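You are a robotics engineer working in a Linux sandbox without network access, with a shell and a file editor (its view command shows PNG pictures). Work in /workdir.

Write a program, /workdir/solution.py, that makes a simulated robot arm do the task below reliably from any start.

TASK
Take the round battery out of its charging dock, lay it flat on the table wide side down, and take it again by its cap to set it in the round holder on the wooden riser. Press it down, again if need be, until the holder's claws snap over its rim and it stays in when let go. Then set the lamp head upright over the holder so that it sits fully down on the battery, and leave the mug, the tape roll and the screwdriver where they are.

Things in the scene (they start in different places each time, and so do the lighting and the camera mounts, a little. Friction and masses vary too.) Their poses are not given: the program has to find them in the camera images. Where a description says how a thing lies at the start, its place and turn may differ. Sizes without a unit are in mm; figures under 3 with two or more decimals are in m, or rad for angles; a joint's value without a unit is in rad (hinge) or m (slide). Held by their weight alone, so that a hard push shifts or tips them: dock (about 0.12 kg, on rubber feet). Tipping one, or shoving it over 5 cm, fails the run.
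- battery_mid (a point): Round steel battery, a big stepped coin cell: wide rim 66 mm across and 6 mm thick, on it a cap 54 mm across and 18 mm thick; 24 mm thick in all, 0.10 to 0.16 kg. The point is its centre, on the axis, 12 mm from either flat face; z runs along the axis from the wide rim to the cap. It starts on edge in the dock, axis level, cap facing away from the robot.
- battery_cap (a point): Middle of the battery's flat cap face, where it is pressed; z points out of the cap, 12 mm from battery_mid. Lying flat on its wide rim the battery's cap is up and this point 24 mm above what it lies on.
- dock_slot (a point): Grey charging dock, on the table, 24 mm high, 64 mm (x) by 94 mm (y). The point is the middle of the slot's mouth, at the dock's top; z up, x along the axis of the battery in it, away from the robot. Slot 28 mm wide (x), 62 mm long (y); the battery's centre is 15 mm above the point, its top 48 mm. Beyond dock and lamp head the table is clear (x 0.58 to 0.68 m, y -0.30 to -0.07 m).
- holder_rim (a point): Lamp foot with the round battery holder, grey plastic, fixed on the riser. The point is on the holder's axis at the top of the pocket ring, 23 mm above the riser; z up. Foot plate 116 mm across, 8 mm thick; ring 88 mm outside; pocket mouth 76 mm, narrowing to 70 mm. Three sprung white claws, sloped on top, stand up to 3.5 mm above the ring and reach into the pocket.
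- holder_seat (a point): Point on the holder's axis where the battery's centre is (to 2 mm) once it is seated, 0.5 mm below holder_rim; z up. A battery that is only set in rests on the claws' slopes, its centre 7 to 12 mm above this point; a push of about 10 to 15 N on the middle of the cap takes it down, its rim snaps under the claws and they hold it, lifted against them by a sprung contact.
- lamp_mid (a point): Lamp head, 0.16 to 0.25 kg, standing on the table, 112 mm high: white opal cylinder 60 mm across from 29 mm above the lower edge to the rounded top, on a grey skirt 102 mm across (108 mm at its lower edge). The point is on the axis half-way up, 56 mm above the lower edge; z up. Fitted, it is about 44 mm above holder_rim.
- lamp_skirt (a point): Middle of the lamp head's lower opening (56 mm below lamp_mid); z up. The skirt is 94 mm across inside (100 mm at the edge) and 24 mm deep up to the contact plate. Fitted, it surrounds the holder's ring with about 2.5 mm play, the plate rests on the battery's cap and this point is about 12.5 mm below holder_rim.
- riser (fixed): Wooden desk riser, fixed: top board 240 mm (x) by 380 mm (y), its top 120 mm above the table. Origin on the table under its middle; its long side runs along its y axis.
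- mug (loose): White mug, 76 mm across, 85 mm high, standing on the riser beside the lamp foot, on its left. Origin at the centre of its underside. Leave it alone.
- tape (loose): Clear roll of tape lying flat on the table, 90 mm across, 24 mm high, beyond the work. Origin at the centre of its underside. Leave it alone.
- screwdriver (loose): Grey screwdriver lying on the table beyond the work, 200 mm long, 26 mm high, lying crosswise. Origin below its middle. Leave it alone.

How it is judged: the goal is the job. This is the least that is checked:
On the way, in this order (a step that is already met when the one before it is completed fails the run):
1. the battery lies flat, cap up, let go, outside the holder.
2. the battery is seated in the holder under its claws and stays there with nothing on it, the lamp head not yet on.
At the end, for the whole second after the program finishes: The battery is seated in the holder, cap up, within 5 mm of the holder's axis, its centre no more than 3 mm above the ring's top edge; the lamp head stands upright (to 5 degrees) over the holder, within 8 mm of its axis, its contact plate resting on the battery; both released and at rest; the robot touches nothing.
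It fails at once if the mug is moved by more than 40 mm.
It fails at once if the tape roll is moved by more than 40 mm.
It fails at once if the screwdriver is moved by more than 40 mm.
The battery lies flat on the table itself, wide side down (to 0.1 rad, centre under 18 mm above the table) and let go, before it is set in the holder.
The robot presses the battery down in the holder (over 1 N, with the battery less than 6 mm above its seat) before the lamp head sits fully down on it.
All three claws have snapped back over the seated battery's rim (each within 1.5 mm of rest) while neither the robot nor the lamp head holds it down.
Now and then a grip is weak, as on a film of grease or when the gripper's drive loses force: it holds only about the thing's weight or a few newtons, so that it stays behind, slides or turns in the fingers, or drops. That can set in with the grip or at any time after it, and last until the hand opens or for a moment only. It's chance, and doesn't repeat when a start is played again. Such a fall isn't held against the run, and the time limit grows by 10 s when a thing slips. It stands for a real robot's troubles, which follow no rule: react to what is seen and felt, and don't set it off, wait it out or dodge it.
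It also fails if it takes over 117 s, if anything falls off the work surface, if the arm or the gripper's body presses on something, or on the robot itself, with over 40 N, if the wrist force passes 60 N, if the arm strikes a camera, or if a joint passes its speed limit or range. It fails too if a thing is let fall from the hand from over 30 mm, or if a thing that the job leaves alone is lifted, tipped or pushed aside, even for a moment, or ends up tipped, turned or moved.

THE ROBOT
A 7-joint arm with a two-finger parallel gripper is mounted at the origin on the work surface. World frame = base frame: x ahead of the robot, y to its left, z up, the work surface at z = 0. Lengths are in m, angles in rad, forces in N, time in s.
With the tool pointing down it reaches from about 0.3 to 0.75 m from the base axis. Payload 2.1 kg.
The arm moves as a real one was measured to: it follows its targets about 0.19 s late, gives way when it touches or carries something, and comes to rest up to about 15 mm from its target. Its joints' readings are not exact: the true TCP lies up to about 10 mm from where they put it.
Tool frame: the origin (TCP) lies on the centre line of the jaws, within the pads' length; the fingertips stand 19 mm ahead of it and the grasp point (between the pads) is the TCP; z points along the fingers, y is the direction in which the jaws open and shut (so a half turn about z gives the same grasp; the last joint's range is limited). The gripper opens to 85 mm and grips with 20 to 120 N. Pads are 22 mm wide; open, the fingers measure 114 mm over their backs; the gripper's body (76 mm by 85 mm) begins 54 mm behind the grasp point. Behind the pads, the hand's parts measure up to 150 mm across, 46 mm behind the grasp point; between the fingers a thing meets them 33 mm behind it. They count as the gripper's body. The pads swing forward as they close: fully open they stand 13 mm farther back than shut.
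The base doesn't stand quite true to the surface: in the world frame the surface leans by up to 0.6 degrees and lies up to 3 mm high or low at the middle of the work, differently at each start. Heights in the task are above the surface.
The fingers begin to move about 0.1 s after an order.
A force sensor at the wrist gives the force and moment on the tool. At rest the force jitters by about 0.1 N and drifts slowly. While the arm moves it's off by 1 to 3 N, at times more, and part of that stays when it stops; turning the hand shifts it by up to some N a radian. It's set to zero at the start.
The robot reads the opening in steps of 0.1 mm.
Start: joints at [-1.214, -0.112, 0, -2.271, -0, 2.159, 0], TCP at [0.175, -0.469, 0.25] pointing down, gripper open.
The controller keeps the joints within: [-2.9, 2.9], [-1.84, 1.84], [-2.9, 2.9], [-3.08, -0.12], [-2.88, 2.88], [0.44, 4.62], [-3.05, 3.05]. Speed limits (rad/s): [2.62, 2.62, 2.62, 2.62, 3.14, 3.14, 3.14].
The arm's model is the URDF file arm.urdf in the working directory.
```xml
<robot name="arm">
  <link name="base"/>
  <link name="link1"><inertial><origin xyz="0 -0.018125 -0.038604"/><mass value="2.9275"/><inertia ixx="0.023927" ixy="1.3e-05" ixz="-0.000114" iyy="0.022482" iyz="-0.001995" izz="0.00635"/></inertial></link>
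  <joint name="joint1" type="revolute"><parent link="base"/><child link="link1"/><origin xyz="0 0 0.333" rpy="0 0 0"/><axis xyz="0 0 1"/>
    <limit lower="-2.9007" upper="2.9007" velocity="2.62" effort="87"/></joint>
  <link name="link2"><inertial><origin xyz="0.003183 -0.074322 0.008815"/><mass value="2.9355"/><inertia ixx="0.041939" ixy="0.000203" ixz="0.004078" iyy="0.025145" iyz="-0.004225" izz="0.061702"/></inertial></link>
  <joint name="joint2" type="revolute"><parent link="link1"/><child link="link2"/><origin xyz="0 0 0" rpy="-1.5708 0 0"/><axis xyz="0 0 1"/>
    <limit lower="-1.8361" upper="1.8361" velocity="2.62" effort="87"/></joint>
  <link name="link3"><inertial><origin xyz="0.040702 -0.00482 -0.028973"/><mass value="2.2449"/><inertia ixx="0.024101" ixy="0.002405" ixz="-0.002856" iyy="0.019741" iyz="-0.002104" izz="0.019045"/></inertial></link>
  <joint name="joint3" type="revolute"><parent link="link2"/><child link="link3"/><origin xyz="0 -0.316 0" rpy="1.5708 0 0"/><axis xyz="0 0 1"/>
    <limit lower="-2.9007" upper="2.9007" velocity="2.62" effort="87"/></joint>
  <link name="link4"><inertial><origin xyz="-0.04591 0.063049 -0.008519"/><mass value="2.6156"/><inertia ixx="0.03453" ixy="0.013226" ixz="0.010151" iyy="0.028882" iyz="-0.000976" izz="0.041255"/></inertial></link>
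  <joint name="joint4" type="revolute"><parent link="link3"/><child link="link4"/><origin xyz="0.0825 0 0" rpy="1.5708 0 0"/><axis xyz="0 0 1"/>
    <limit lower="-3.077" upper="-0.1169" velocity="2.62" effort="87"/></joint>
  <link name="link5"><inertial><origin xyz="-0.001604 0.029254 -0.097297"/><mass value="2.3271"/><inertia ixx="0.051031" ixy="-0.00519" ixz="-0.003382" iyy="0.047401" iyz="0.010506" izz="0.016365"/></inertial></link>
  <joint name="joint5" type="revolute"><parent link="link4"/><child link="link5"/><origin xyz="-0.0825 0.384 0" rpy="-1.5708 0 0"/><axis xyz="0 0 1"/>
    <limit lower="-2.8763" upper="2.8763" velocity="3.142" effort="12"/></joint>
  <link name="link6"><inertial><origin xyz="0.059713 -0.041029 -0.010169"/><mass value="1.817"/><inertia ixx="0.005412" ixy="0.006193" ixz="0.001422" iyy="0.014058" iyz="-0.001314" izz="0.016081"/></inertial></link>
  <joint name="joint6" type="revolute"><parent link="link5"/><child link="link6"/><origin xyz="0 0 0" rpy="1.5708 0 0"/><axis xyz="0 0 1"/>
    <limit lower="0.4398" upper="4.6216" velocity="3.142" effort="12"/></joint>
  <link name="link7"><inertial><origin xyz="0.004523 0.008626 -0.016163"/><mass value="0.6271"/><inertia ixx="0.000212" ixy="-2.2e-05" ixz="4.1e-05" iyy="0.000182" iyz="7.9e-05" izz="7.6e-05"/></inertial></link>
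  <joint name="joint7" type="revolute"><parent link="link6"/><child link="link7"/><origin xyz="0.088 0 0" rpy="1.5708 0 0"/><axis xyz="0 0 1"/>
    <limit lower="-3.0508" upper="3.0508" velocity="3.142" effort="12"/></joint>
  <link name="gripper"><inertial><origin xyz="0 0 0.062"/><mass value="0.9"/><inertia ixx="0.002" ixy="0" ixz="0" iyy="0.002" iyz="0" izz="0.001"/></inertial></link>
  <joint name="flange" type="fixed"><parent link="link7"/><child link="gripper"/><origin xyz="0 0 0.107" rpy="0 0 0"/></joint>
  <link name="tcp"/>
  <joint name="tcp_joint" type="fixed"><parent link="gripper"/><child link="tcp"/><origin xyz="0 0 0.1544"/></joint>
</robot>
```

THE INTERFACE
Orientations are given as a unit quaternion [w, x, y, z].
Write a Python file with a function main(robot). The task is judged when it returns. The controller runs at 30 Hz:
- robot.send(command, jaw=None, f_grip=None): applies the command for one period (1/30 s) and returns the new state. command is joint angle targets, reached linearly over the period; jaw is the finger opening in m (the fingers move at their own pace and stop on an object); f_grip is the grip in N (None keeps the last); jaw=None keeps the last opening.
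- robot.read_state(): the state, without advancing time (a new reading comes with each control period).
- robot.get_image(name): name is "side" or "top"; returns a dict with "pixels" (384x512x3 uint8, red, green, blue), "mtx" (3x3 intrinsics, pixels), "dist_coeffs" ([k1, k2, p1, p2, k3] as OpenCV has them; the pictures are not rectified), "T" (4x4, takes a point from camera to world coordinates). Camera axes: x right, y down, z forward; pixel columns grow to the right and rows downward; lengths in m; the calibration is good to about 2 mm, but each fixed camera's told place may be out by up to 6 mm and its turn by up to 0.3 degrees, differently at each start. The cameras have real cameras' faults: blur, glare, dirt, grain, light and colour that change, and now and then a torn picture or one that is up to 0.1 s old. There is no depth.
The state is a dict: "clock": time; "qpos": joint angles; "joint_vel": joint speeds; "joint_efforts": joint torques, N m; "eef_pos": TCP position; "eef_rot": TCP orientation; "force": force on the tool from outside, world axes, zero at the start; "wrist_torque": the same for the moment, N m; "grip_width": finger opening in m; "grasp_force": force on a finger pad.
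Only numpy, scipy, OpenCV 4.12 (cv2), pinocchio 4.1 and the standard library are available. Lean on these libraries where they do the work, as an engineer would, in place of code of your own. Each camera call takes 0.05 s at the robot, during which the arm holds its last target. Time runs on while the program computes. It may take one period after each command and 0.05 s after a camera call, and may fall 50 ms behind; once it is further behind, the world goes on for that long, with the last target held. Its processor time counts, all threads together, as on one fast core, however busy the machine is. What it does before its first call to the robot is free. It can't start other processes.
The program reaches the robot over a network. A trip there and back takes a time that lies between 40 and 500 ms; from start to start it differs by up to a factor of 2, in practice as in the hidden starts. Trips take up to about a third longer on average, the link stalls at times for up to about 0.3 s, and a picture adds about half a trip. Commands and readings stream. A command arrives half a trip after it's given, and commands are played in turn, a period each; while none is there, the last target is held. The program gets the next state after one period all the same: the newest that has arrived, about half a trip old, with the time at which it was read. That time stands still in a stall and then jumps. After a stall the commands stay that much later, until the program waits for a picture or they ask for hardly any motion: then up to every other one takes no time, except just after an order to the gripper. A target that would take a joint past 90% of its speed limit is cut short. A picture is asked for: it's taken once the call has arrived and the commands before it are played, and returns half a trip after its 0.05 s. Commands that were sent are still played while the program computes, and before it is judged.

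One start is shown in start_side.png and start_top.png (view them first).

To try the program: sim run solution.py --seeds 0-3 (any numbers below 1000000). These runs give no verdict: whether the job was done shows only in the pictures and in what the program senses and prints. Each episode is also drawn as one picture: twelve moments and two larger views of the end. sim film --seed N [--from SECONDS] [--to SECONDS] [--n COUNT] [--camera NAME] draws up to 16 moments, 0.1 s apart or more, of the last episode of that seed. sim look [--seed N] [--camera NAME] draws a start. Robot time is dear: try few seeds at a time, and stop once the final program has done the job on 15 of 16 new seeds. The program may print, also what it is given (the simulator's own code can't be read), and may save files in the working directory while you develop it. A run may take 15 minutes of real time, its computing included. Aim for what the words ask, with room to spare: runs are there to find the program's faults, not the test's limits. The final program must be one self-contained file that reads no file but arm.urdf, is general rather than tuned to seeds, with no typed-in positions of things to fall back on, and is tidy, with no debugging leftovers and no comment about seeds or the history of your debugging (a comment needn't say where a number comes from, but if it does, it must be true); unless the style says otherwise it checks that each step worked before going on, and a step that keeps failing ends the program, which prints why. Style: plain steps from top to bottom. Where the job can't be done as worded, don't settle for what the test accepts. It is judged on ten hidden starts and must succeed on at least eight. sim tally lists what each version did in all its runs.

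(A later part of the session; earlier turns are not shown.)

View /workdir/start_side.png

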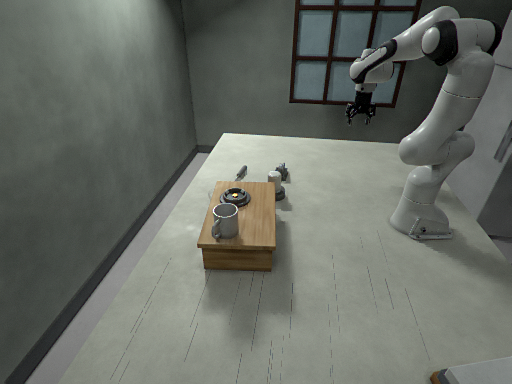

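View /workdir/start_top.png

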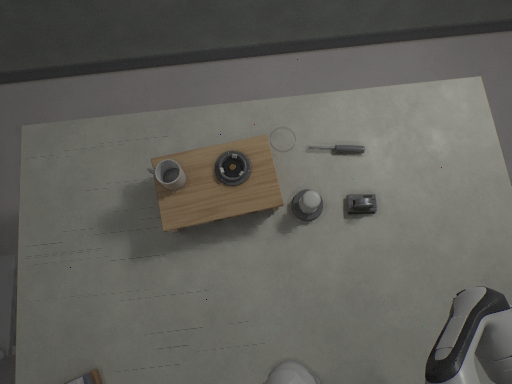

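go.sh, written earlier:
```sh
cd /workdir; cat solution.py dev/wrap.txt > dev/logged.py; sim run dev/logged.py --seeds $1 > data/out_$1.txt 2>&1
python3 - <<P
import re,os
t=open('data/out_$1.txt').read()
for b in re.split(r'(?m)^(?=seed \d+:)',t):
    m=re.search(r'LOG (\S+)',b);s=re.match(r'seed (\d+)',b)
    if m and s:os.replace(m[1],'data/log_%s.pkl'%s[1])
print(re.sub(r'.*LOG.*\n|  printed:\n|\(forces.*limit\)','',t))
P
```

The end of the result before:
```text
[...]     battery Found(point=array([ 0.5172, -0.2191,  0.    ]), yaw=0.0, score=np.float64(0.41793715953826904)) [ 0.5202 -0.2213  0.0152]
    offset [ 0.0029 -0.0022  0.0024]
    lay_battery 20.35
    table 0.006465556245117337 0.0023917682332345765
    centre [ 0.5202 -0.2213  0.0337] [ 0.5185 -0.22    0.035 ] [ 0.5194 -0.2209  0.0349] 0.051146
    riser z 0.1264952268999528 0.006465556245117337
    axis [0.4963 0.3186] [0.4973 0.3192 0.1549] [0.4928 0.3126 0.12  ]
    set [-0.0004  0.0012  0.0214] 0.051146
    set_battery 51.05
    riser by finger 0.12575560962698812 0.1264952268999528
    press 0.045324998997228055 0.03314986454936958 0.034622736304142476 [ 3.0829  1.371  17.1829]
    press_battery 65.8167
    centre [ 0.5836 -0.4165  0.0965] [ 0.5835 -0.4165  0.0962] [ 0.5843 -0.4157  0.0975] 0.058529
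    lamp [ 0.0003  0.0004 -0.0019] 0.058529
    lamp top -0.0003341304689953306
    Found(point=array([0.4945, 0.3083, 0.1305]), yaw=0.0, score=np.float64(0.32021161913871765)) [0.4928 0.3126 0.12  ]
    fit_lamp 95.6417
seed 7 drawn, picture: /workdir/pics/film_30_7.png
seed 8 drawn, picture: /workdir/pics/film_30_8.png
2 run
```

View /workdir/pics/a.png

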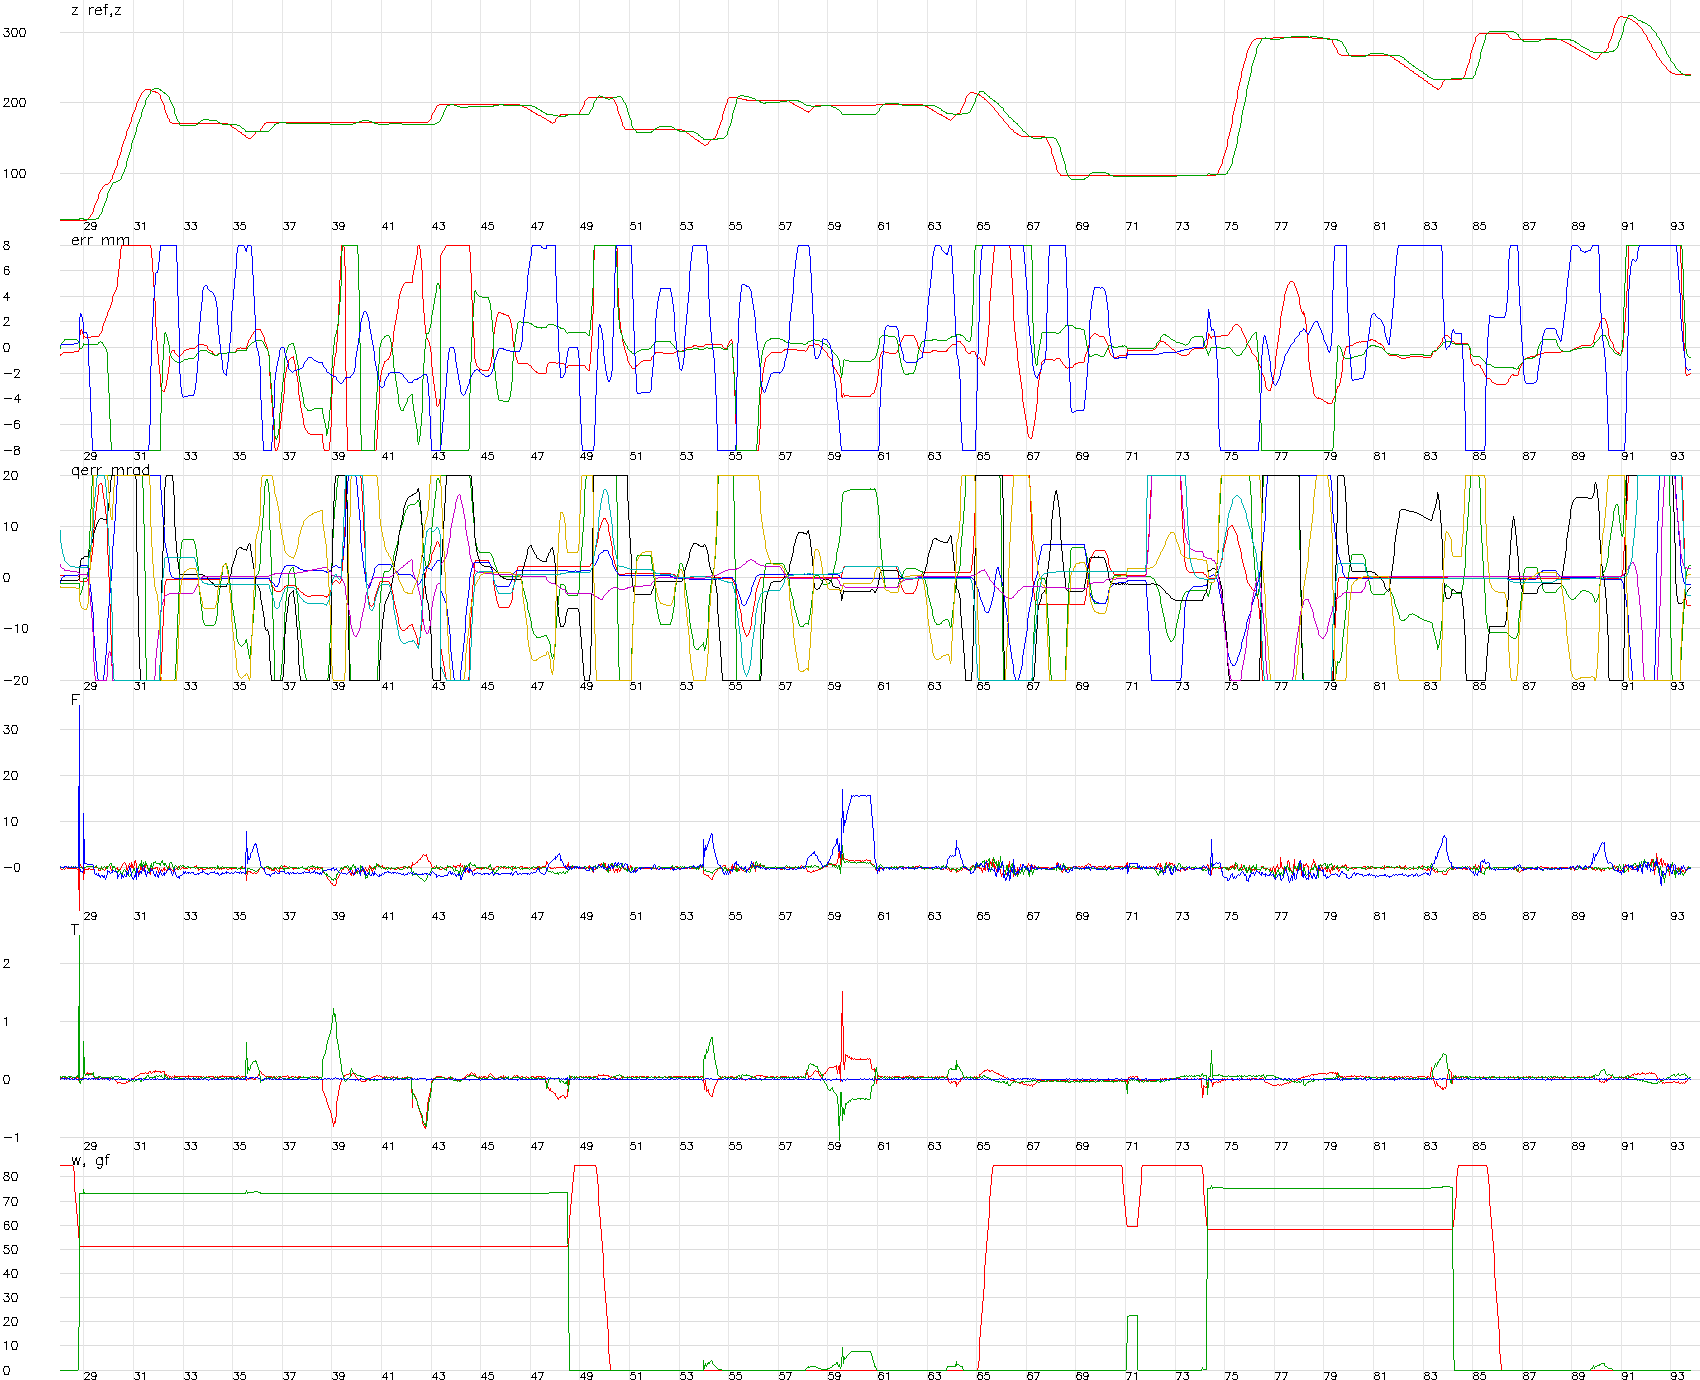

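```bash
cd /workdir; cat > dev/id2.py <<'E'
import sys,pickle;sys.path.insert(0,'.')
from solution import *
from scipy.ndimage import gaussian_filter1d as gf
np.set_printoptions(precision=2,suppress=True,linewidth=170)
for sd in sys.argv[1:]:
  L,I=pickle.load(open('data/log_%s.pkl'%sd,'rb'));g=lambda k:np.array([l[k] for l in L])
  q,qc,v,tau,t,f=g('qpos'),g('qc'),g('joint_vel'),g('joint_efforts'),g('clock'),g('force')
  a=gf(np.gradient(v,axis=0)*30,1,axis=0)
  G=np.array([pin.computeGeneralizedGravity(MODEL,DATA,x).copy() for x in q]);r=tau-G
  J=np.array([jacobian(x,FLANGE).copy() for x in q])
  K=Arm.JOINT_STIFFNESS+J.transpose(0,2,1)@Arm.FLANGE_STIFFNESS@J
  D=np.diag([4,6,5,5,3,2,1.])+J.transpose(0,2,1)@np.diag([37,37,37,2,2,2.])@J
  mv=lambda A,x:np.einsum('nij,nj->ni',A,x)
  res=[np.abs((x:=r-mv(K,np.roll(qc,d,0)-q)+mv(D,v))-np.median(x,0)).sum(1) for d in range(3,16)]
  d=np.argmin([np.median(x[np.abs(v).max(1)>.1]) for x in res])+3
  rest=np.abs(qc-np.roll(qc,12,0)).max(1)<1e-6
  b=np.median((r-mv(K,qc-q))[rest],0);print(sd,'delay',d,'img',np.diff([i[0] for i in I[:3]]),'sensor bias',b)
  dyn=np.array([pin.rnea(MODEL,DATA,q[i],v[i],a[i]).copy() for i in range(len(q))])-G
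  ok=(g('push')==0)&(np.abs(f).max(1)<2.5)
  for j in range(7):
    m=ok&(abs(v[:,j])>.015);A=np.c_[np.sign(v[:,j]),np.ones(len(v)),a[:,j],v[:,j],np.sign(v[:,j])*abs(G[:,j]),G[:,j]*(j>0)][m];y=(r-b-dyn)[m,j]
    w=np.ones(len(y))
    for k in range(5):
      x=np.linalg.lstsq(A[:,:4]*w[:,None],y*w,rcond=None)[0];e=A[:,:4]@x-y;w=1/np.sqrt(1+(e/.1)**2)
    x2=np.linalg.lstsq(A*w[:,None],y*w,rcond=None)[0]
    print('  ',j+1,x,np.median(abs(e)).round(3),x2.round(3).tolist(),np.median(abs(A@x2-y)).round(3))
E
python3 dev/id2.py 7 8
```

View /workdir/pics/film_30_8.png

```text
7 delay 7 img [0.29 0.28] sensor bias [-0.35  0.05 -0.26 -0.18 -0.   -0.05  0.03]
   1 [ 0.88 -0.06  0.34  0.11] 0.135 [0.877, -0.054, 0.339, 0.111, 0.0, 0.0] 0.135
   2 [ 1.4  -1.51  0.29 -0.1 ] 0.253 [1.011, -1.194, 0.28, 0.02, 0.01, 0.008] 0.225
   3 [ 0.77 -0.02  0.15  0.69] 0.049 [0.77, -0.021, 0.181, 0.575, 0.007, 0.009] 0.047
   4 [ 0.78  0.89  0.11 -0.03] 0.092 [0.44, -0.208, 0.113, 0.054, 0.014, 0.049] 0.047
   5 [0.8  0.11 0.04 0.17] 0.018 [0.79, 0.098, 0.04, 0.17, 0.016, 0.029] 0.017
   6 [ 0.74  0.07  0.01 -0.04] 0.04 [0.759, -0.331, 0.026, 0.038, -0.008, 0.171] 0.02
   7 [ 0.32 -0.03  0.04  0.05] 0.015 [0.32, -0.027, 0.044, 0.049, 0.048, -0.359] 0.014
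8 delay 7 img [0.28 0.28] sensor bias [ 0.04  0.08  0.01 -0.12 -0.   -0.03  0.03]
   1 [ 0.81 -0.16  0.28  0.34] 0.08 [0.806, -0.157, 0.277, 0.337, 0.0, 0.0] 0.08
   2 [ 1.23 -1.31  0.28 -0.29] 0.138 [1.018, -1.16, 0.274, -0.177, 0.005, 0.004] 0.137
   3 [0.82 0.12 0.09 0.28] 0.088 [0.811, 0.083, 0.155, 0.247, -0.017, 0.04] 0.082
   4 [ 0.79  0.85  0.11 -0.04] 0.091 [0.429, -0.204, 0.116, 0.049, 0.015, 0.048] 0.048
   5 [0.74 0.05 0.07 0.15] 0.026 [0.749, 0.029, 0.073, 0.141, 0.076, 0.124] 0.02
   6 [0.74 0.07 0.03 0.02] 0.037 [0.754, -0.32, 0.036, 0.075, -0.008, 0.166] 0.026
   7 [ 0.32 -0.03  0.04  0.05] 0.014 [0.324, -0.033, 0.045, 0.045, -0.14, 0.124] 0.014
```

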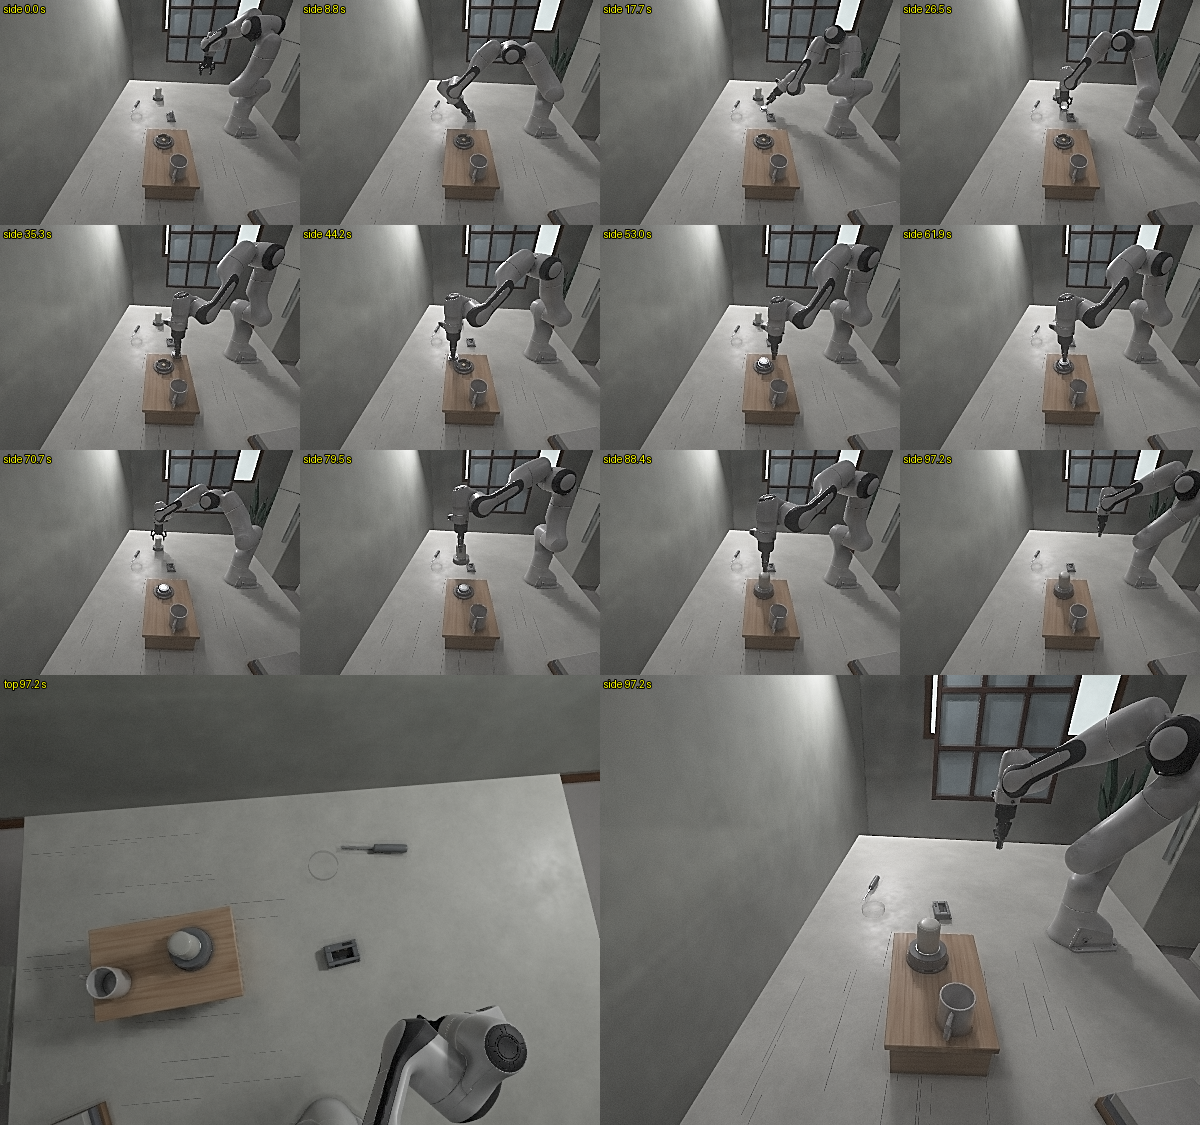

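```bash
cd /workdir; PYTHONPATH=dev python3 - <<'E'
from ed import edit
edit(
(("class Arm:","# -------------------------------------------------------------------------------------------- planning"),'''class Arm:
    """Moves the arm along reference angles. The arm is a soft spring with sticky joints, so each target
    is set off from the reference by the stretch that motion, friction and wanted forces call for.
    The constants are fitted to the joint torques that the arm reports."""

    JOINT_STIFFNESS, FLANGE_STIFFNESS = np.diag([40.0, 30, 50, 25, 35, 25, 10]), np.diag([400.0] * 3 + [15] * 3)
    JOINT_DAMPING, FLANGE_DAMPING = np.diag([4.0, 6, 5, 5, 3, 2, 1]), np.diag([37.0] * 3 + [2] * 3)
    ROTOR_INERTIA = np.array([0.3, 0.28, 0.15, 0.11, 0.05, 0.03, 0.04])
    FRICTION = np.array([0.82, 1.25, 0.78, 0.74, 0.75, 0.72, 0.31])
    BIAS = np.array([-0.11, -1.18, 0.05, -0.2, 0.07, -0.32, -0.03])
    GRAVITY_SHARE = np.array([0, 0.006, 0, 0.049, 0, 0.168, 0])  # of the model's gravity torque, left to the spring
    TOP_SPEED = np.array([1.3, 1.3, 1.3, 1.3, 1.7, 1.7, 2.2])

    def __init__(self, robot):
        self.robot = robot
        self.state = robot.read_state()
        self.q = np.array(self.state["qpos"])
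        self.sliding = np.zeros(7)  # the way each joint last moved, -1 to 1
        self.trim = np.zeros(7)  # torque that makes up for the model's error hereabouts
        self.push = 0.0  # downward force to exert, N; negative to carry a load
        self.jaw, self.grip_force = OPEN, 40.0
        self.lag = 0.5  # from an order to the reading that shows it, s
        self.target, self.shown_at = self.q, 0.0  # the last order, and the clock at which it will show
        self.still = []  # forces read since everything came to rest

    @property
    def point(self):
        """The TCP, as the joints' readings have it."""
        return np.array(self.state["eef_pos"])

    @property
    def aim(self):
        """The TCP, as the reference has it."""
        return tool_pose(self.q)[0]

    @property
    def rotation(self):
        return tool_pose(np.array(self.state["qpos"]))[1]

    @property
    def width(self):
        return self.state["grip_width"]

    def step(self, q, speed=np.zeros(7), acceleration=np.zeros(7)):
        """One control period. Returns whether the reading is a new one."""
        self.sliding = np.clip(self.sliding + np.clip((q - self.q) / 0.0004, -0.6, 0.6), -1, 1)
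        self.q = q
        flange = jacobian(q, FLANGE)
        gravity = pin.computeGeneralizedGravity(MODEL, DATA, q).copy()
        torque = (pin.rnea(MODEL, DATA, q, speed, acceleration) - gravity + self.ROTOR_INERTIA * acceleration
                  + (self.JOINT_DAMPING + flange.T @ self.FLANGE_DAMPING @ flange) @ speed
                  + self.FRICTION * self.sliding + self.BIAS + self.GRAVITY_SHARE * gravity
                  + self.trim - self.push * jacobian(q)[2])
        target = q + np.linalg.solve(self.stiffness(), torque)
        if np.abs(target - self.target).max() > 1e-5:
            self.shown_at = max(self.shown_at, self.state["clock"] + self.lag)
        before, self.target = self.state, target
        self.state = self.robot.send(target, jaw=self.jaw, f_grip=self.grip_force)
        fresh = self.state["clock"] > before["clock"]
        if (self.state["clock"] < self.shown_at or np.abs(self.state["joint_vel"]).max() > 0.015
                or abs(self.width - before["grip_width"]) > 0.00025):
            self.still = []
        elif fresh:
            self.still.append(self.state["force"])
        return fresh

    def stiffness(self):
        flange = jacobian(self.q, FLANGE)
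        return self.JOINT_STIFFNESS + flange.T @ self.FLANGE_STIFFNESS @ flange

    def rest(self):
        """Wait until the last order has shown and arm and fingers are still. Returns the force at rest."""
        self.step(self.q)
        while len(self.still) < 3 and self.state["clock"] < self.shown_at + 1.5:
            self.step(self.q)
        return np.mean(self.still[-3:] or [self.state["force"]], axis=0)

    def settle(self, tolerance=0.001):
        """Come to rest, and take out what is left between reference and readings."""
        for _ in range(2):
            self.rest()
            error = self.q - self.state["qpos"]
            miss = jacobian(self.q) @ error
            if np.linalg.norm(miss[:3]) < tolerance and np.linalg.norm(miss[3:]) < 12 * tolerance:
                return
            # A joint that stopped short needs more torque; one that went too far has to slide back.
            spring = self.stiffness() @ error
            short = spring * self.sliding > 0
            self.trim = np.clip(self.trim + np.where(short, spring, 0), -0.6, 0.6)
            self.sliding = np.where(np.abs(error) > 0.001, np.sign(spring), self.sliding)
        self.rest()

    def follow(self, knots, speed):
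        """Move smoothly through joint angles, with the TCP no faster than `speed`."""
        points = np.array([tool_pose(q)[0] for q in knots])
        spans = np.maximum(np.linalg.norm(np.diff(points, axis=0), axis=1) / speed,
                           np.max(np.abs(np.diff(knots, axis=0)) / self.TOP_SPEED, axis=1)) + 1e-6
        times = np.concatenate([[0], np.cumsum(spans)])
        count = round((1.45 * times[-1] + 0.3) * RATE)
        shares = (1 - np.cos(np.linspace(0, np.pi, count + 1))) / 2
        path = CubicSpline(times / times[-1], knots)(np.r_[0, 0, 0, shares, 1, 1, 1])
        speeds = np.gradient(path, axis=0) * RATE
        accelerations = uniform_filter1d(np.gradient(speeds, axis=0) * RATE, 3, axis=0)
        self.trim = np.zeros(7)
        for index in range(2, len(path) - 1):
            self.step(path[index], speeds[index], accelerations[index])

    def curve(self, points, rotation=None, speed=0.25):
        """Move the TCP through points nearby, turning the hand to `rotation` on the way."""
        knots, start = [self.q], tool_pose(self.q)[1]
        swing = np.zeros(3) if rotation is None else pin.log3(rotation @ start.T)
        for count, point in enumerate(points, 1):
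            knots.append(solve(point, pin.exp3(swing * count / len(points)) @ start, knots[-1]))
            if knots[-1] is None:
                raise Failed(f"the point {np.round(point, 3)} is out of reach")
        self.follow(np.array(knots), speed)

    def line(self, point, rotation=None, speed=0.25):
        self.curve(np.linspace(self.aim, point, 7)[1:], rotation, speed)

    def rise(self, height, speed=0.25):
        self.line(self.aim + height * UP, speed=speed)

    def travel(self, scene, goal, load=None, ignore=()):
        """Move to the joint angles `goal`, over whatever is in the way."""
        knots = None if goal is None else clear_route(scene, self.q, goal, load, ignore)
        if knots is None:
            raise Failed("there is no clear way for the arm")
        self.follow(knots, 0.55 if load is None else 0.45)

    def touch(self, direction, reach, speed=0.025, threshold=2.2):
        """Creep in a direction until something pushes back. Returns the TCP there, or None."""
        free = self.rest()
        start, rotation = tool_pose(self.q)
        felt = 0
        for count in range(1, round((reach / speed + self.lag + 0.3) * RATE)):
            q = solve(start + min(reach, speed * count / RATE) * direction, rotation, self.q)
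            if self.step(self.q if q is None else q):
                felt = felt + 1 if (free - self.state["force"]) @ direction > threshold else 0
            if felt == 2:
                return self.point
        return None

    def touch_down(self, lowest, what, **options):
        contact = self.touch(-UP, self.aim[2] - lowest, **options)
        if contact is None:
            raise Failed(f"felt nothing where {what} should be")
        return contact

    def lean(self, force, seconds):
        """Change the downward force gradually."""
        for self.push in np.linspace(self.push, force, round(seconds * RATE) + 1)[1:]:
            self.step(self.q)

    def fingers(self, opening, force=40.0):
        self.jaw, self.grip_force = opening, force
        self.shown_at = self.state["clock"] + self.lag + 0.12
        self.rest()

    def holds(self, radius):
        """Whether a round thing is between the pads; under a hard grip the opening reads a little small."""
        return -0.008 < self.width - 2 * radius < 0.003

    def grip(self, radius):
        """Close on a round thing, and once more if the grip feels weak."""
        self.fingers(2 * radius - 0.02, GRIP_FORCE)
        if self.holds(radius) and self.state["grasp_force"] < GRIP_FORCE / 2:
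            self.release()
            self.fingers(2 * radius - 0.02, GRIP_FORCE)
        return self.holds(radius)

    def release(self, contact=None):
        """Open the fingers; after a touch, first ease the reference back to the height of the contact."""
        if contact is not None:
            self.line(at_height(self.aim, contact[2]))
        self.push, self.sliding = 0.0, np.zeros(7)
        self.fingers(OPEN, self.grip_force)

    def pictures(self):
        shots, clocks = [], []
        for _ in range(3):
            shots.append(self.robot.get_image("top"))
            self.state = self.robot.read_state()
            clocks.append(self.state["clock"])
        self.lag = min(np.diff(clocks))  # a picture takes a little longer than a trip there and back
        return shots


'''),
("from scipy.optimize","from scipy.ndimage import uniform_filter1d\nfrom scipy.optimize"),
("TRIES = 3\n","TRIES = 3\nGRIP_FORCE, PRESS_FORCE = 70.0, 22.0  # N\n"),
("    def beside_riser(self, points):\n        return from_rectangle(points, self.riser, RISER_SIZE) > 0.04\n",
'''    def beside_riser(self, points):
        return from_rectangle(points, self.riser, RISER_SIZE) > 0.03

    def on_riser(self, points):
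        return (from_rectangle(points, self.riser, RISER_SIZE) < 0) & (from_axis(points, self.mug) > 0.06)

    def find_dock(self, view):
        return require(view.find(
            dock_edges, WORK_AREA, 0, np.arange(-0.9, 0.91, 0.15),
            lambda points: self.beside_riser(points) & (from_axis(points, self.lamp) > SKIRT_RADIUS + 0.03)), "dock")

    def search(self, view, model, free):
        """Best match for a thing that has fallen, on the table or on the riser, among the points `free` allows."""
        return max(view.find(model, FALL_AREA, 0, allowed=lambda points: self.beside_riser(points) & free(points)),
                   view.find(model, around(self.riser.point, 0.21), RISER_HEIGHT,
                             allowed=lambda points: self.on_riser(points) & free(points)),
                   key=lambda found: found.score)
'''),
(("        self.dock = require(view.find(","        self.offset ="),"        self.dock = self.find_dock(view)\n"),
("RISER_AREA =","FALL_AREA = (0.26, 0.74, -0.58, 0.20)\nRISER_AREA ="),
)
s=open('solution.py').read()
s=s[:s.index("def look(arm")]+'''def look(arm, scene):
    """Draw the arm back, out of the camera's way, and take pictures."""
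    arm.travel(scene, posture(np.array([0.24, np.clip(arm.point[1], -0.45, -0.28), 0.22]), -0.5))
    return View(arm.pictures())


def find_battery(view, scene):
    """Look everywhere for the battery lying flat."""
    found = scene.search(view, battery_edges, lambda points: (
        (from_axis(points, scene.lamp) > SKIRT_RADIUS + 0.025) & (from_axis(points, scene.dock.point) > 0.04)))
    print("search", found)
    return require(found, "battery, lying flat,", 0.36).point


def grip_in_dock(arm, scene, tilt):
    """Grip the standing battery across its cap. The opening tells the cap from the rim and from a miss."""
    yaw, grasp = scene.dock.yaw, dock_grasp(tilt)
    point = scene.dock.point + scene.offset + (DOCK_HEIGHT + AXIS_OVER_DOCK) * UP + turn(yaw) @ grasp
    arm.travel(scene, posture(point + 0.06 * UP, yaw, -tilt))
    arm.line(point + 0.008 * UP)
    contact = arm.touch_down(point[2] - 0.035, "the dock")
    dock_top = contact[2] - fingertip(OPEN) * np.cos(tilt) - HALF_PAD * np.sin(tilt)
    scene.offset[2] = dock_top - DOCK_HEIGHT
    point[2] = dock_top + AXIS_OVER_DOCK + grasp[2]
    for _ in range(4):
        arm.line(point)
        arm.settle(0.002)
        if arm.grip(CAP_RADIUS):
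            return
        print('dock width', arm.width)
        point += (0.006 if arm.width > 2 * CAP_RADIUS else -0.009) * heading(yaw)
        arm.release()
    raise Failed("the fingers do not find the battery's cap")


def lay_battery(arm, scene):
    """Take the battery from the dock and lay it on the table, cap up."""
    tilt = plan_pick(scene)
    middle = -dock_grasp(tilt) @ hand(0, -tilt)  # the battery's centre in the tool's frame
    load = np.array([(*middle, RIM_RADIUS + 0.002)])
    over = plan_lay(scene, min(np.pi / 2 - tilt, MOST_LEAN), load)
    grip_in_dock(arm, scene, tilt)
    arm.push = -BATTERY_WEIGHT
    arm.rise(0.045, speed=0.15)
    arm.rest()
    if not arm.holds(CAP_RADIUS):
        raise Failed("the battery slipped from the fingers at the dock")

    arm.travel(scene, over, load, ("battery",))
    flat = scene.offset[2] + arm.aim[2] - 0.04
    arm.line(at_height(arm.aim, flat + 0.024))
    arm.rest()
    if not arm.holds(CAP_RADIUS):
        raise Failed("the battery slipped from the fingers on the way to the table")
    contact = arm.touch_down(flat - 0.02, "the table", threshold=1.8)
    print("lay", tilt, contact, contact[2] - flat, arm.width)
    laid = contact + arm.rotation @ middle
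    arm.release(contact)
    arm.rise(0.05)

    found = look(arm, scene).find(battery_edges, around(laid, 0.03), 0)
    print("battery", found, laid)
    scene.battery = require(found, "battery, lying flat,").point
    if from_axis(laid, scene.battery) < 0.016:
        scene.offset[:2] = (laid - scene.battery)[:2]
    print("offset", scene.offset)


def recover_laying(arm, scene):
    """See where the battery is. Returns whether it has come to lie flat on the table by itself."""
    view = look(arm, scene)
    scene.dock = scene.find_dock(view)
    try:
        scene.battery = find_battery(view, scene)
    except Failed:
        return False
    return True


def centre_and_grip(arm, point, yaws, radius, what):
    """Squeeze a round thing at one yaw and grip it at the other, which centres it both ways.
    Returns where its axis is in the tool's frame."""
    arm.line(point)
    arm.settle(0.003)
    arm.fingers(2 * radius - 0.02, 20.0)
    squeezed, across = arm.point, heading(yaws[1])
    if arm.holds(radius):
        arm.release()
        arm.line(point + ((squeezed - point) @ across) * across, hand(yaws[1]))
        arm.settle(0.003)
        if arm.grip(radius):
            print("centre", squeezed - point, arm.point - point, arm.width)
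            return np.array([(squeezed - arm.point) @ across, 0, 0])
    raise Failed(f"the fingers do not find {what} (opening {1000 * arm.width:.0f} mm)")


def take_battery(arm, scene):
    """Take the flat battery by its cap. Returns the middle of its underside in the tool's frame."""
    foot = scene.battery + scene.offset
    in_holder = from_axis(scene.battery, scene.holder) < RING_RADIUS
    if in_holder:
        foot[2] = (scene.holder + scene.offset if scene.axis is None else scene.axis)[2] + RING_HEIGHT
    yaws = plan_upright(scene, foot + 0.027 * UP, ())
    arm.travel(scene, posture(foot + 0.07 * UP, yaws[0]))
    if not in_holder:
        arm.line(foot + (fingertip(OPEN) + 0.014) * UP)
        foot[2] = arm.touch_down(foot[2] - 0.015, "the surface under the battery")[2] - fingertip(OPEN)
        print("table", foot[2], scene.offset[2])
        scene.offset[2] = foot[2] - scene.battery[2]
    point = foot + (RIM_HEIGHT + 0.004 + fingertip(2 * CAP_RADIUS)) * UP
    under = centre_and_grip(arm, point, yaws, CAP_RADIUS, "the battery's cap")
    under[2] = arm.point[2] - foot[2]
    arm.push = -BATTERY_WEIGHT
    arm.rise(0.04, speed=0.15)
    return under


def feel_holder(arm, scene, under):
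    """Find the holder's axis with the battery as a feeler: down on the riser beside the foot plate, then
    sideways against the ring from two directions, both at 45 degrees to the jaws and away from the mug."""
    def check_grip():
        arm.rest()
        if not arm.holds(CAP_RADIUS):
            raise Failed("the battery slipped from the fingers on the way to the holder")

    guess = scene.holder + scene.offset + under[2] * UP
    angles = scene.riser.yaw + np.radians(np.linspace(-135, -45, 7))
    apart = RING_RADIUS + RIM_RADIUS
    aside = (PLATE_RADIUS + RIM_RADIUS + 0.012) * heading(angles[0])
    arm.travel(scene, posture(guess + aside + 0.06 * UP, scene.riser.yaw), np.array([(*under, RIM_RADIUS)]))
    arm.line(guess + aside + 0.016 * UP)
    check_grip()
    guess[2] = arm.touch_down(guess[2] - 0.025, "the riser")[2]
    print("riser z", guess[2] - under[2] - RISER_HEIGHT - scene.offset[2])
    arm.line(at_height(arm.aim, guess[2] + 0.013))
    touches = []
    for way in (angles[:1], angles):
        arm.curve([guess + (apart + 0.013) * heading(angle) + 0.013 * UP for angle in way])
        check_grip()
        outward = heading(way[-1])
        contact = arm.touch(-outward, 0.034, speed=0.02, threshold=1.8)
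        if contact is None:
            raise Failed("felt nothing where the holder's ring should be")
        touches.append((contact + arm.rotation @ under)[:2])
        guess += ((contact - guess) @ outward - apart) * outward
    arm.line(contact + 0.006 * outward)
    chord = touches[1] - touches[0]
    inward = np.array([-chord[1], chord[0]]) / np.linalg.norm(chord)
    axis = np.mean(touches, axis=0) + inward * np.sqrt(apart ** 2 - chord @ chord / 4)
    print("axis", axis - (scene.holder + scene.offset)[:2], axis - scene.holder[:2])
    scene.axis = at_height(axis, guess[2] - under[2])
    check_grip()


def set_battery(arm, scene, under):
    """Lower the battery on to the holder's claws and let go."""
    over = scene.axis - hand(scene.riser.yaw) @ under
    arm.line(at_height(arm.aim, over[2] + RING_HEIGHT + 0.012))
    arm.line(over + (RING_HEIGHT + 0.012) * UP)
    arm.settle(0.0012)
    contact = arm.touch_down(over[2], "the holder", speed=0.02)
    print("set", contact - over, arm.width)
    arm.release(contact)
    arm.rise(0.028)


def feel_height(arm, scene, highest, lowest, what, aside=np.zeros(3)):
    """Touch down with shut fingers on or beside the holder's axis. Heights are over the riser."""
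    tip = scene.axis + aside + fingertip(0) * UP
    arm.line(tip + (highest + 0.003) * UP)
    arm.settle(0.003)
    return arm.touch_down(tip[2] + lowest - 0.012, what, speed=0.02)[2] - tip[2]


def feel_riser(arm, scene):
    """Measure the riser's height anew: it is wrong if the battery had slid in the fingers."""
    aside = (PLATE_RADIUS + 0.022) * heading(scene.riser.yaw - 0.75 * np.pi)
    arm.rise(0.025)
    start = arm.aim
    arm.line(start + aside)
    error = feel_height(arm, scene, 0.006, -0.012, "the riser", aside)
    scene.axis[2] += error
    arm.line(start + aside)
    arm.line(start)
    return error


def press_battery(arm, scene):
    """Press the middle of the cap until the claws snap over the rim and it stays down when let go."""
    arm.fingers(0.0, 60.0)
    start = height = feel_height(arm, scene, SEATED_CAP + 0.016, SEATED_CAP - 0.006, "the battery")
    for attempt in range(TRIES):
        arm.line(at_height(arm.aim, scene.axis[2] + fingertip(0) + SEATED_CAP), speed=0.02)
        arm.lean(PRESS_FORCE + 4 * attempt, 0.7)
        force = arm.rest()
        pressed = arm.point[2] - scene.axis[2] - fingertip(0)
        arm.lean(0.0, 0.25)
        height = feel_height(arm, scene, pressed + 0.004, pressed, "the battery")
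        print("press", start, pressed, height, force)
        if attempt == 0 and (start - height < 0.005 or abs(height - SEATED_CAP) > 0.0015):
            height -= feel_riser(arm, scene)
            print("press, by finger", height)
        if abs(height - SEATED_CAP) < 0.002:
            return
    raise Failed(f"the battery stands {1000 * (height - SEATED_CAP):.1f} mm off its seat")


def seat_battery(arm, scene):
    under = take_battery(arm, scene)
    feel_holder(arm, scene, under)
    set_battery(arm, scene, under)
    press_battery(arm, scene)
    arm.jaw = OPEN
    arm.rise(0.04)


def recover_battery(arm, scene):
    scene.battery = find_battery(look(arm, scene), scene)


def fit_lamp(arm, scene):
    """Take the lamp head by its opal cylinder, lower it over the holder, and feel that it is fully down."""
    grip_height = LAMP_HEIGHT - 0.022
    point = scene.lamp + scene.offset + grip_height * UP
    yaws = plan_upright(scene, point, ("lamp",))
    arm.travel(scene, posture(point + 0.055 * UP, yaws[0]))
    under = centre_and_grip(arm, point, yaws, OPAL_RADIUS, "the lamp head")
    under[2] = arm.point[2] - point[2] + grip_height
    arm.push = -LAMP_WEIGHT

    skirt = SEATED_CAP - SKIRT_DEPTH  # its lower edge over the riser, when fitted
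    fitted = scene.axis + skirt * UP - hand(0) @ under
    over = fitted + (SKIRT_DEPTH + 0.035) * UP
    arm.line(at_height(arm.aim, over[2]), speed=0.35)
    if arm.holds(OPAL_RADIUS):
        arm.travel(scene, posture(over, 0), np.array([(0, 0, under[2] - SKIRT_RADIUS, SKIRT_RADIUS)]), ("lamp",))
        arm.settle(0.0015)
    if not arm.holds(OPAL_RADIUS):
        raise Failed("the lamp head slipped from the fingers")
    contact = arm.touch_down(fitted[2] - 0.03, "the battery", speed=0.035, threshold=3.0)
    print("lamp", contact - fitted, arm.width)
    if contact[2] > fitted[2] + 0.007:  # caught on the ring, or slid in the fingers: stir it down
        arm.curve([arm.aim + 0.005 * heading(angle) for angle in np.linspace(0, 2 * np.pi, 9)] + [arm.aim], speed=0.04)
        contact = arm.touch_down(fitted[2] - 0.03, "the battery", threshold=3.0)
    arm.release(contact)
    arm.line(scene.axis + (skirt + LAMP_HEIGHT + 0.045) * UP)
    scene.lamp = scene.axis - scene.offset + skirt * UP

    arm.fingers(0.0, 60.0)
    top = skirt + LAMP_HEIGHT
    height = feel_height(arm, scene, top + 0.018, top, "the lamp head")
    print("lamp top", height - top)
    arm.rise(0.05)
    if abs(height - top) > 0.004:
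        raise Failed(f"the lamp head stands {1000 * (height - top):.1f} mm off its place")


def recover_lamp(arm, scene):
    found = scene.search(look(arm, scene), lamp_edges, lambda points: from_axis(points, scene.dock.point) > 0.05)
    print("search", found)
    scene.lamp = require(found, "lamp head, standing upright,", 0.3).point


def let_go(arm):
    """After a failure: set down whatever is still in the hand, open it and lift it clear."""
    arm.rest()
    loaded = arm.push < 0 and arm.width > arm.jaw + 0.005
    arm.release(arm.touch(-UP, arm.aim[2], speed=0.04, threshold=3.0) if loaded else None)
    arm.rise(0.05)


def persist(step, recover, arm, scene):
    """Do a step; if it fails, look at how things stand now and try again."""
    for tries_left in reversed(range(TRIES)):
        try:
            return step(arm, scene)
        except Failed as error:
            print(f"{step.__name__} at {arm.state['clock']:.0f} s: {error}")
            let_go(arm)
            if tries_left and recover(arm, scene):
                return
    raise Failed(f"{step.__name__} failed {TRIES} times")


def main(robot):
    arm = Arm(robot)
    try:
        scene = Scene(arm.pictures())
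        persist(lay_battery, recover_laying, arm, scene)
        print("T", arm.state["clock"])
        persist(seat_battery, recover_battery, arm, scene)
        print("T", arm.state["clock"])
        persist(fit_lamp, recover_lamp, arm, scene)
        print("Done: the battery is seated and the lamp head is fully down on it.")
    except Failed as error:
        print(f"Stopped: {error}.")
    arm.rest()
'''
open('solution.py','w').write(s)
E
bash dev/go.sh 9-10; python3 dev/pl.py 9
```

View /workdir/pics/a.png

```text
seed 9: ran (71.76 s, 0.46 s of it while the program computed)
  peaks : {'wrist_N': 16.92, 'joint_speed': 0.63}
    lay 0.3839724354387525 [ 0.3942 -0.3409  0.0391] 0.007037539007533171 0.049862
    battery Found(point=array([ 0.4083, -0.3325,  0.    ]), yaw=0.0, score=np.float64(0.4298875331878662)) [ 0.3996 -0.3389  0.0235]
    offset [-0.0087 -0.0064  0.0044]
    T 17.6833
    table 0.007262850904757126 0.00441061472307798
    centre [-0.0009  0.0013  0.0016] [ 0.0008 -0.0004  0.0013] 0.05136
    riser z -0.0016953576939935187
    axis [0.0085 0.0066] [-0.0002  0.0002]
    set [ 0.0003 -0.0005  0.0212] 0.05136
    press 0.0443057029048165 0.03250813495310237 0.03346320587048876 [ 0.2007  0.0302 16.7543]
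    T 51.1667
    centre [ 0.0002 -0.0015  0.0004] [ 0.0021 -0.      0.001 ] 0.058422
    lamp [ 0.0015 -0.0001 -0.0005] 0.058422
    lamp top -0.0010772978122965404
    Done: the battery is seated and the lamp head is fully down on it.
seed 10: ran (73.77 s, 0.51 s of it while the program computed)
  peaks : {'wrist_N': 22.34, 'joint_speed': 0.6}
    lay 0.7330382858376184 [ 0.5114 -0.2617  0.0316] -0.0010382426799659603 0.051146
    battery Found(point=array([ 0.5154, -0.2536,  0.    ]), yaw=0.0, score=np.float64(0.4713999927043915)) [ 0.5188 -0.2599  0.0141]
    offset [ 0.0034 -0.0063  0.0032]
    T 18.8083
    table 0.007002027845105117 0.0032279677990837315
    centre [-0.0012  0.001   0.0008] [-0.0003 -0.      0.002 ] 0.05136
    riser z 0.0006598148474131777
    axis [0.0023 0.0084] [0.0058 0.002 ]
    set [ 0.0003 -0.0003  0.0217] 0.05136
    press 0.045561825724150434 0.03329189336021582 0.03428916506863189 [-0.7522 -0.2207 22.2691]
    T 52.7917
    centre [-0.     -0.0006  0.0004] [ 0.0019 -0.0002  0.0011] 0.058529
    lamp [ 0.0014 -0.0003  0.0049] 0.058207999999999996
    lamp top -6.167540105372904e-05
    Done: the battery is seated and the lamp head is fully down on it.
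seed 9 drawn, picture: /workdir/pics/film_32_9.png
seed 10 drawn, picture: /workdir/pics/film_32_10.png
2 run
```

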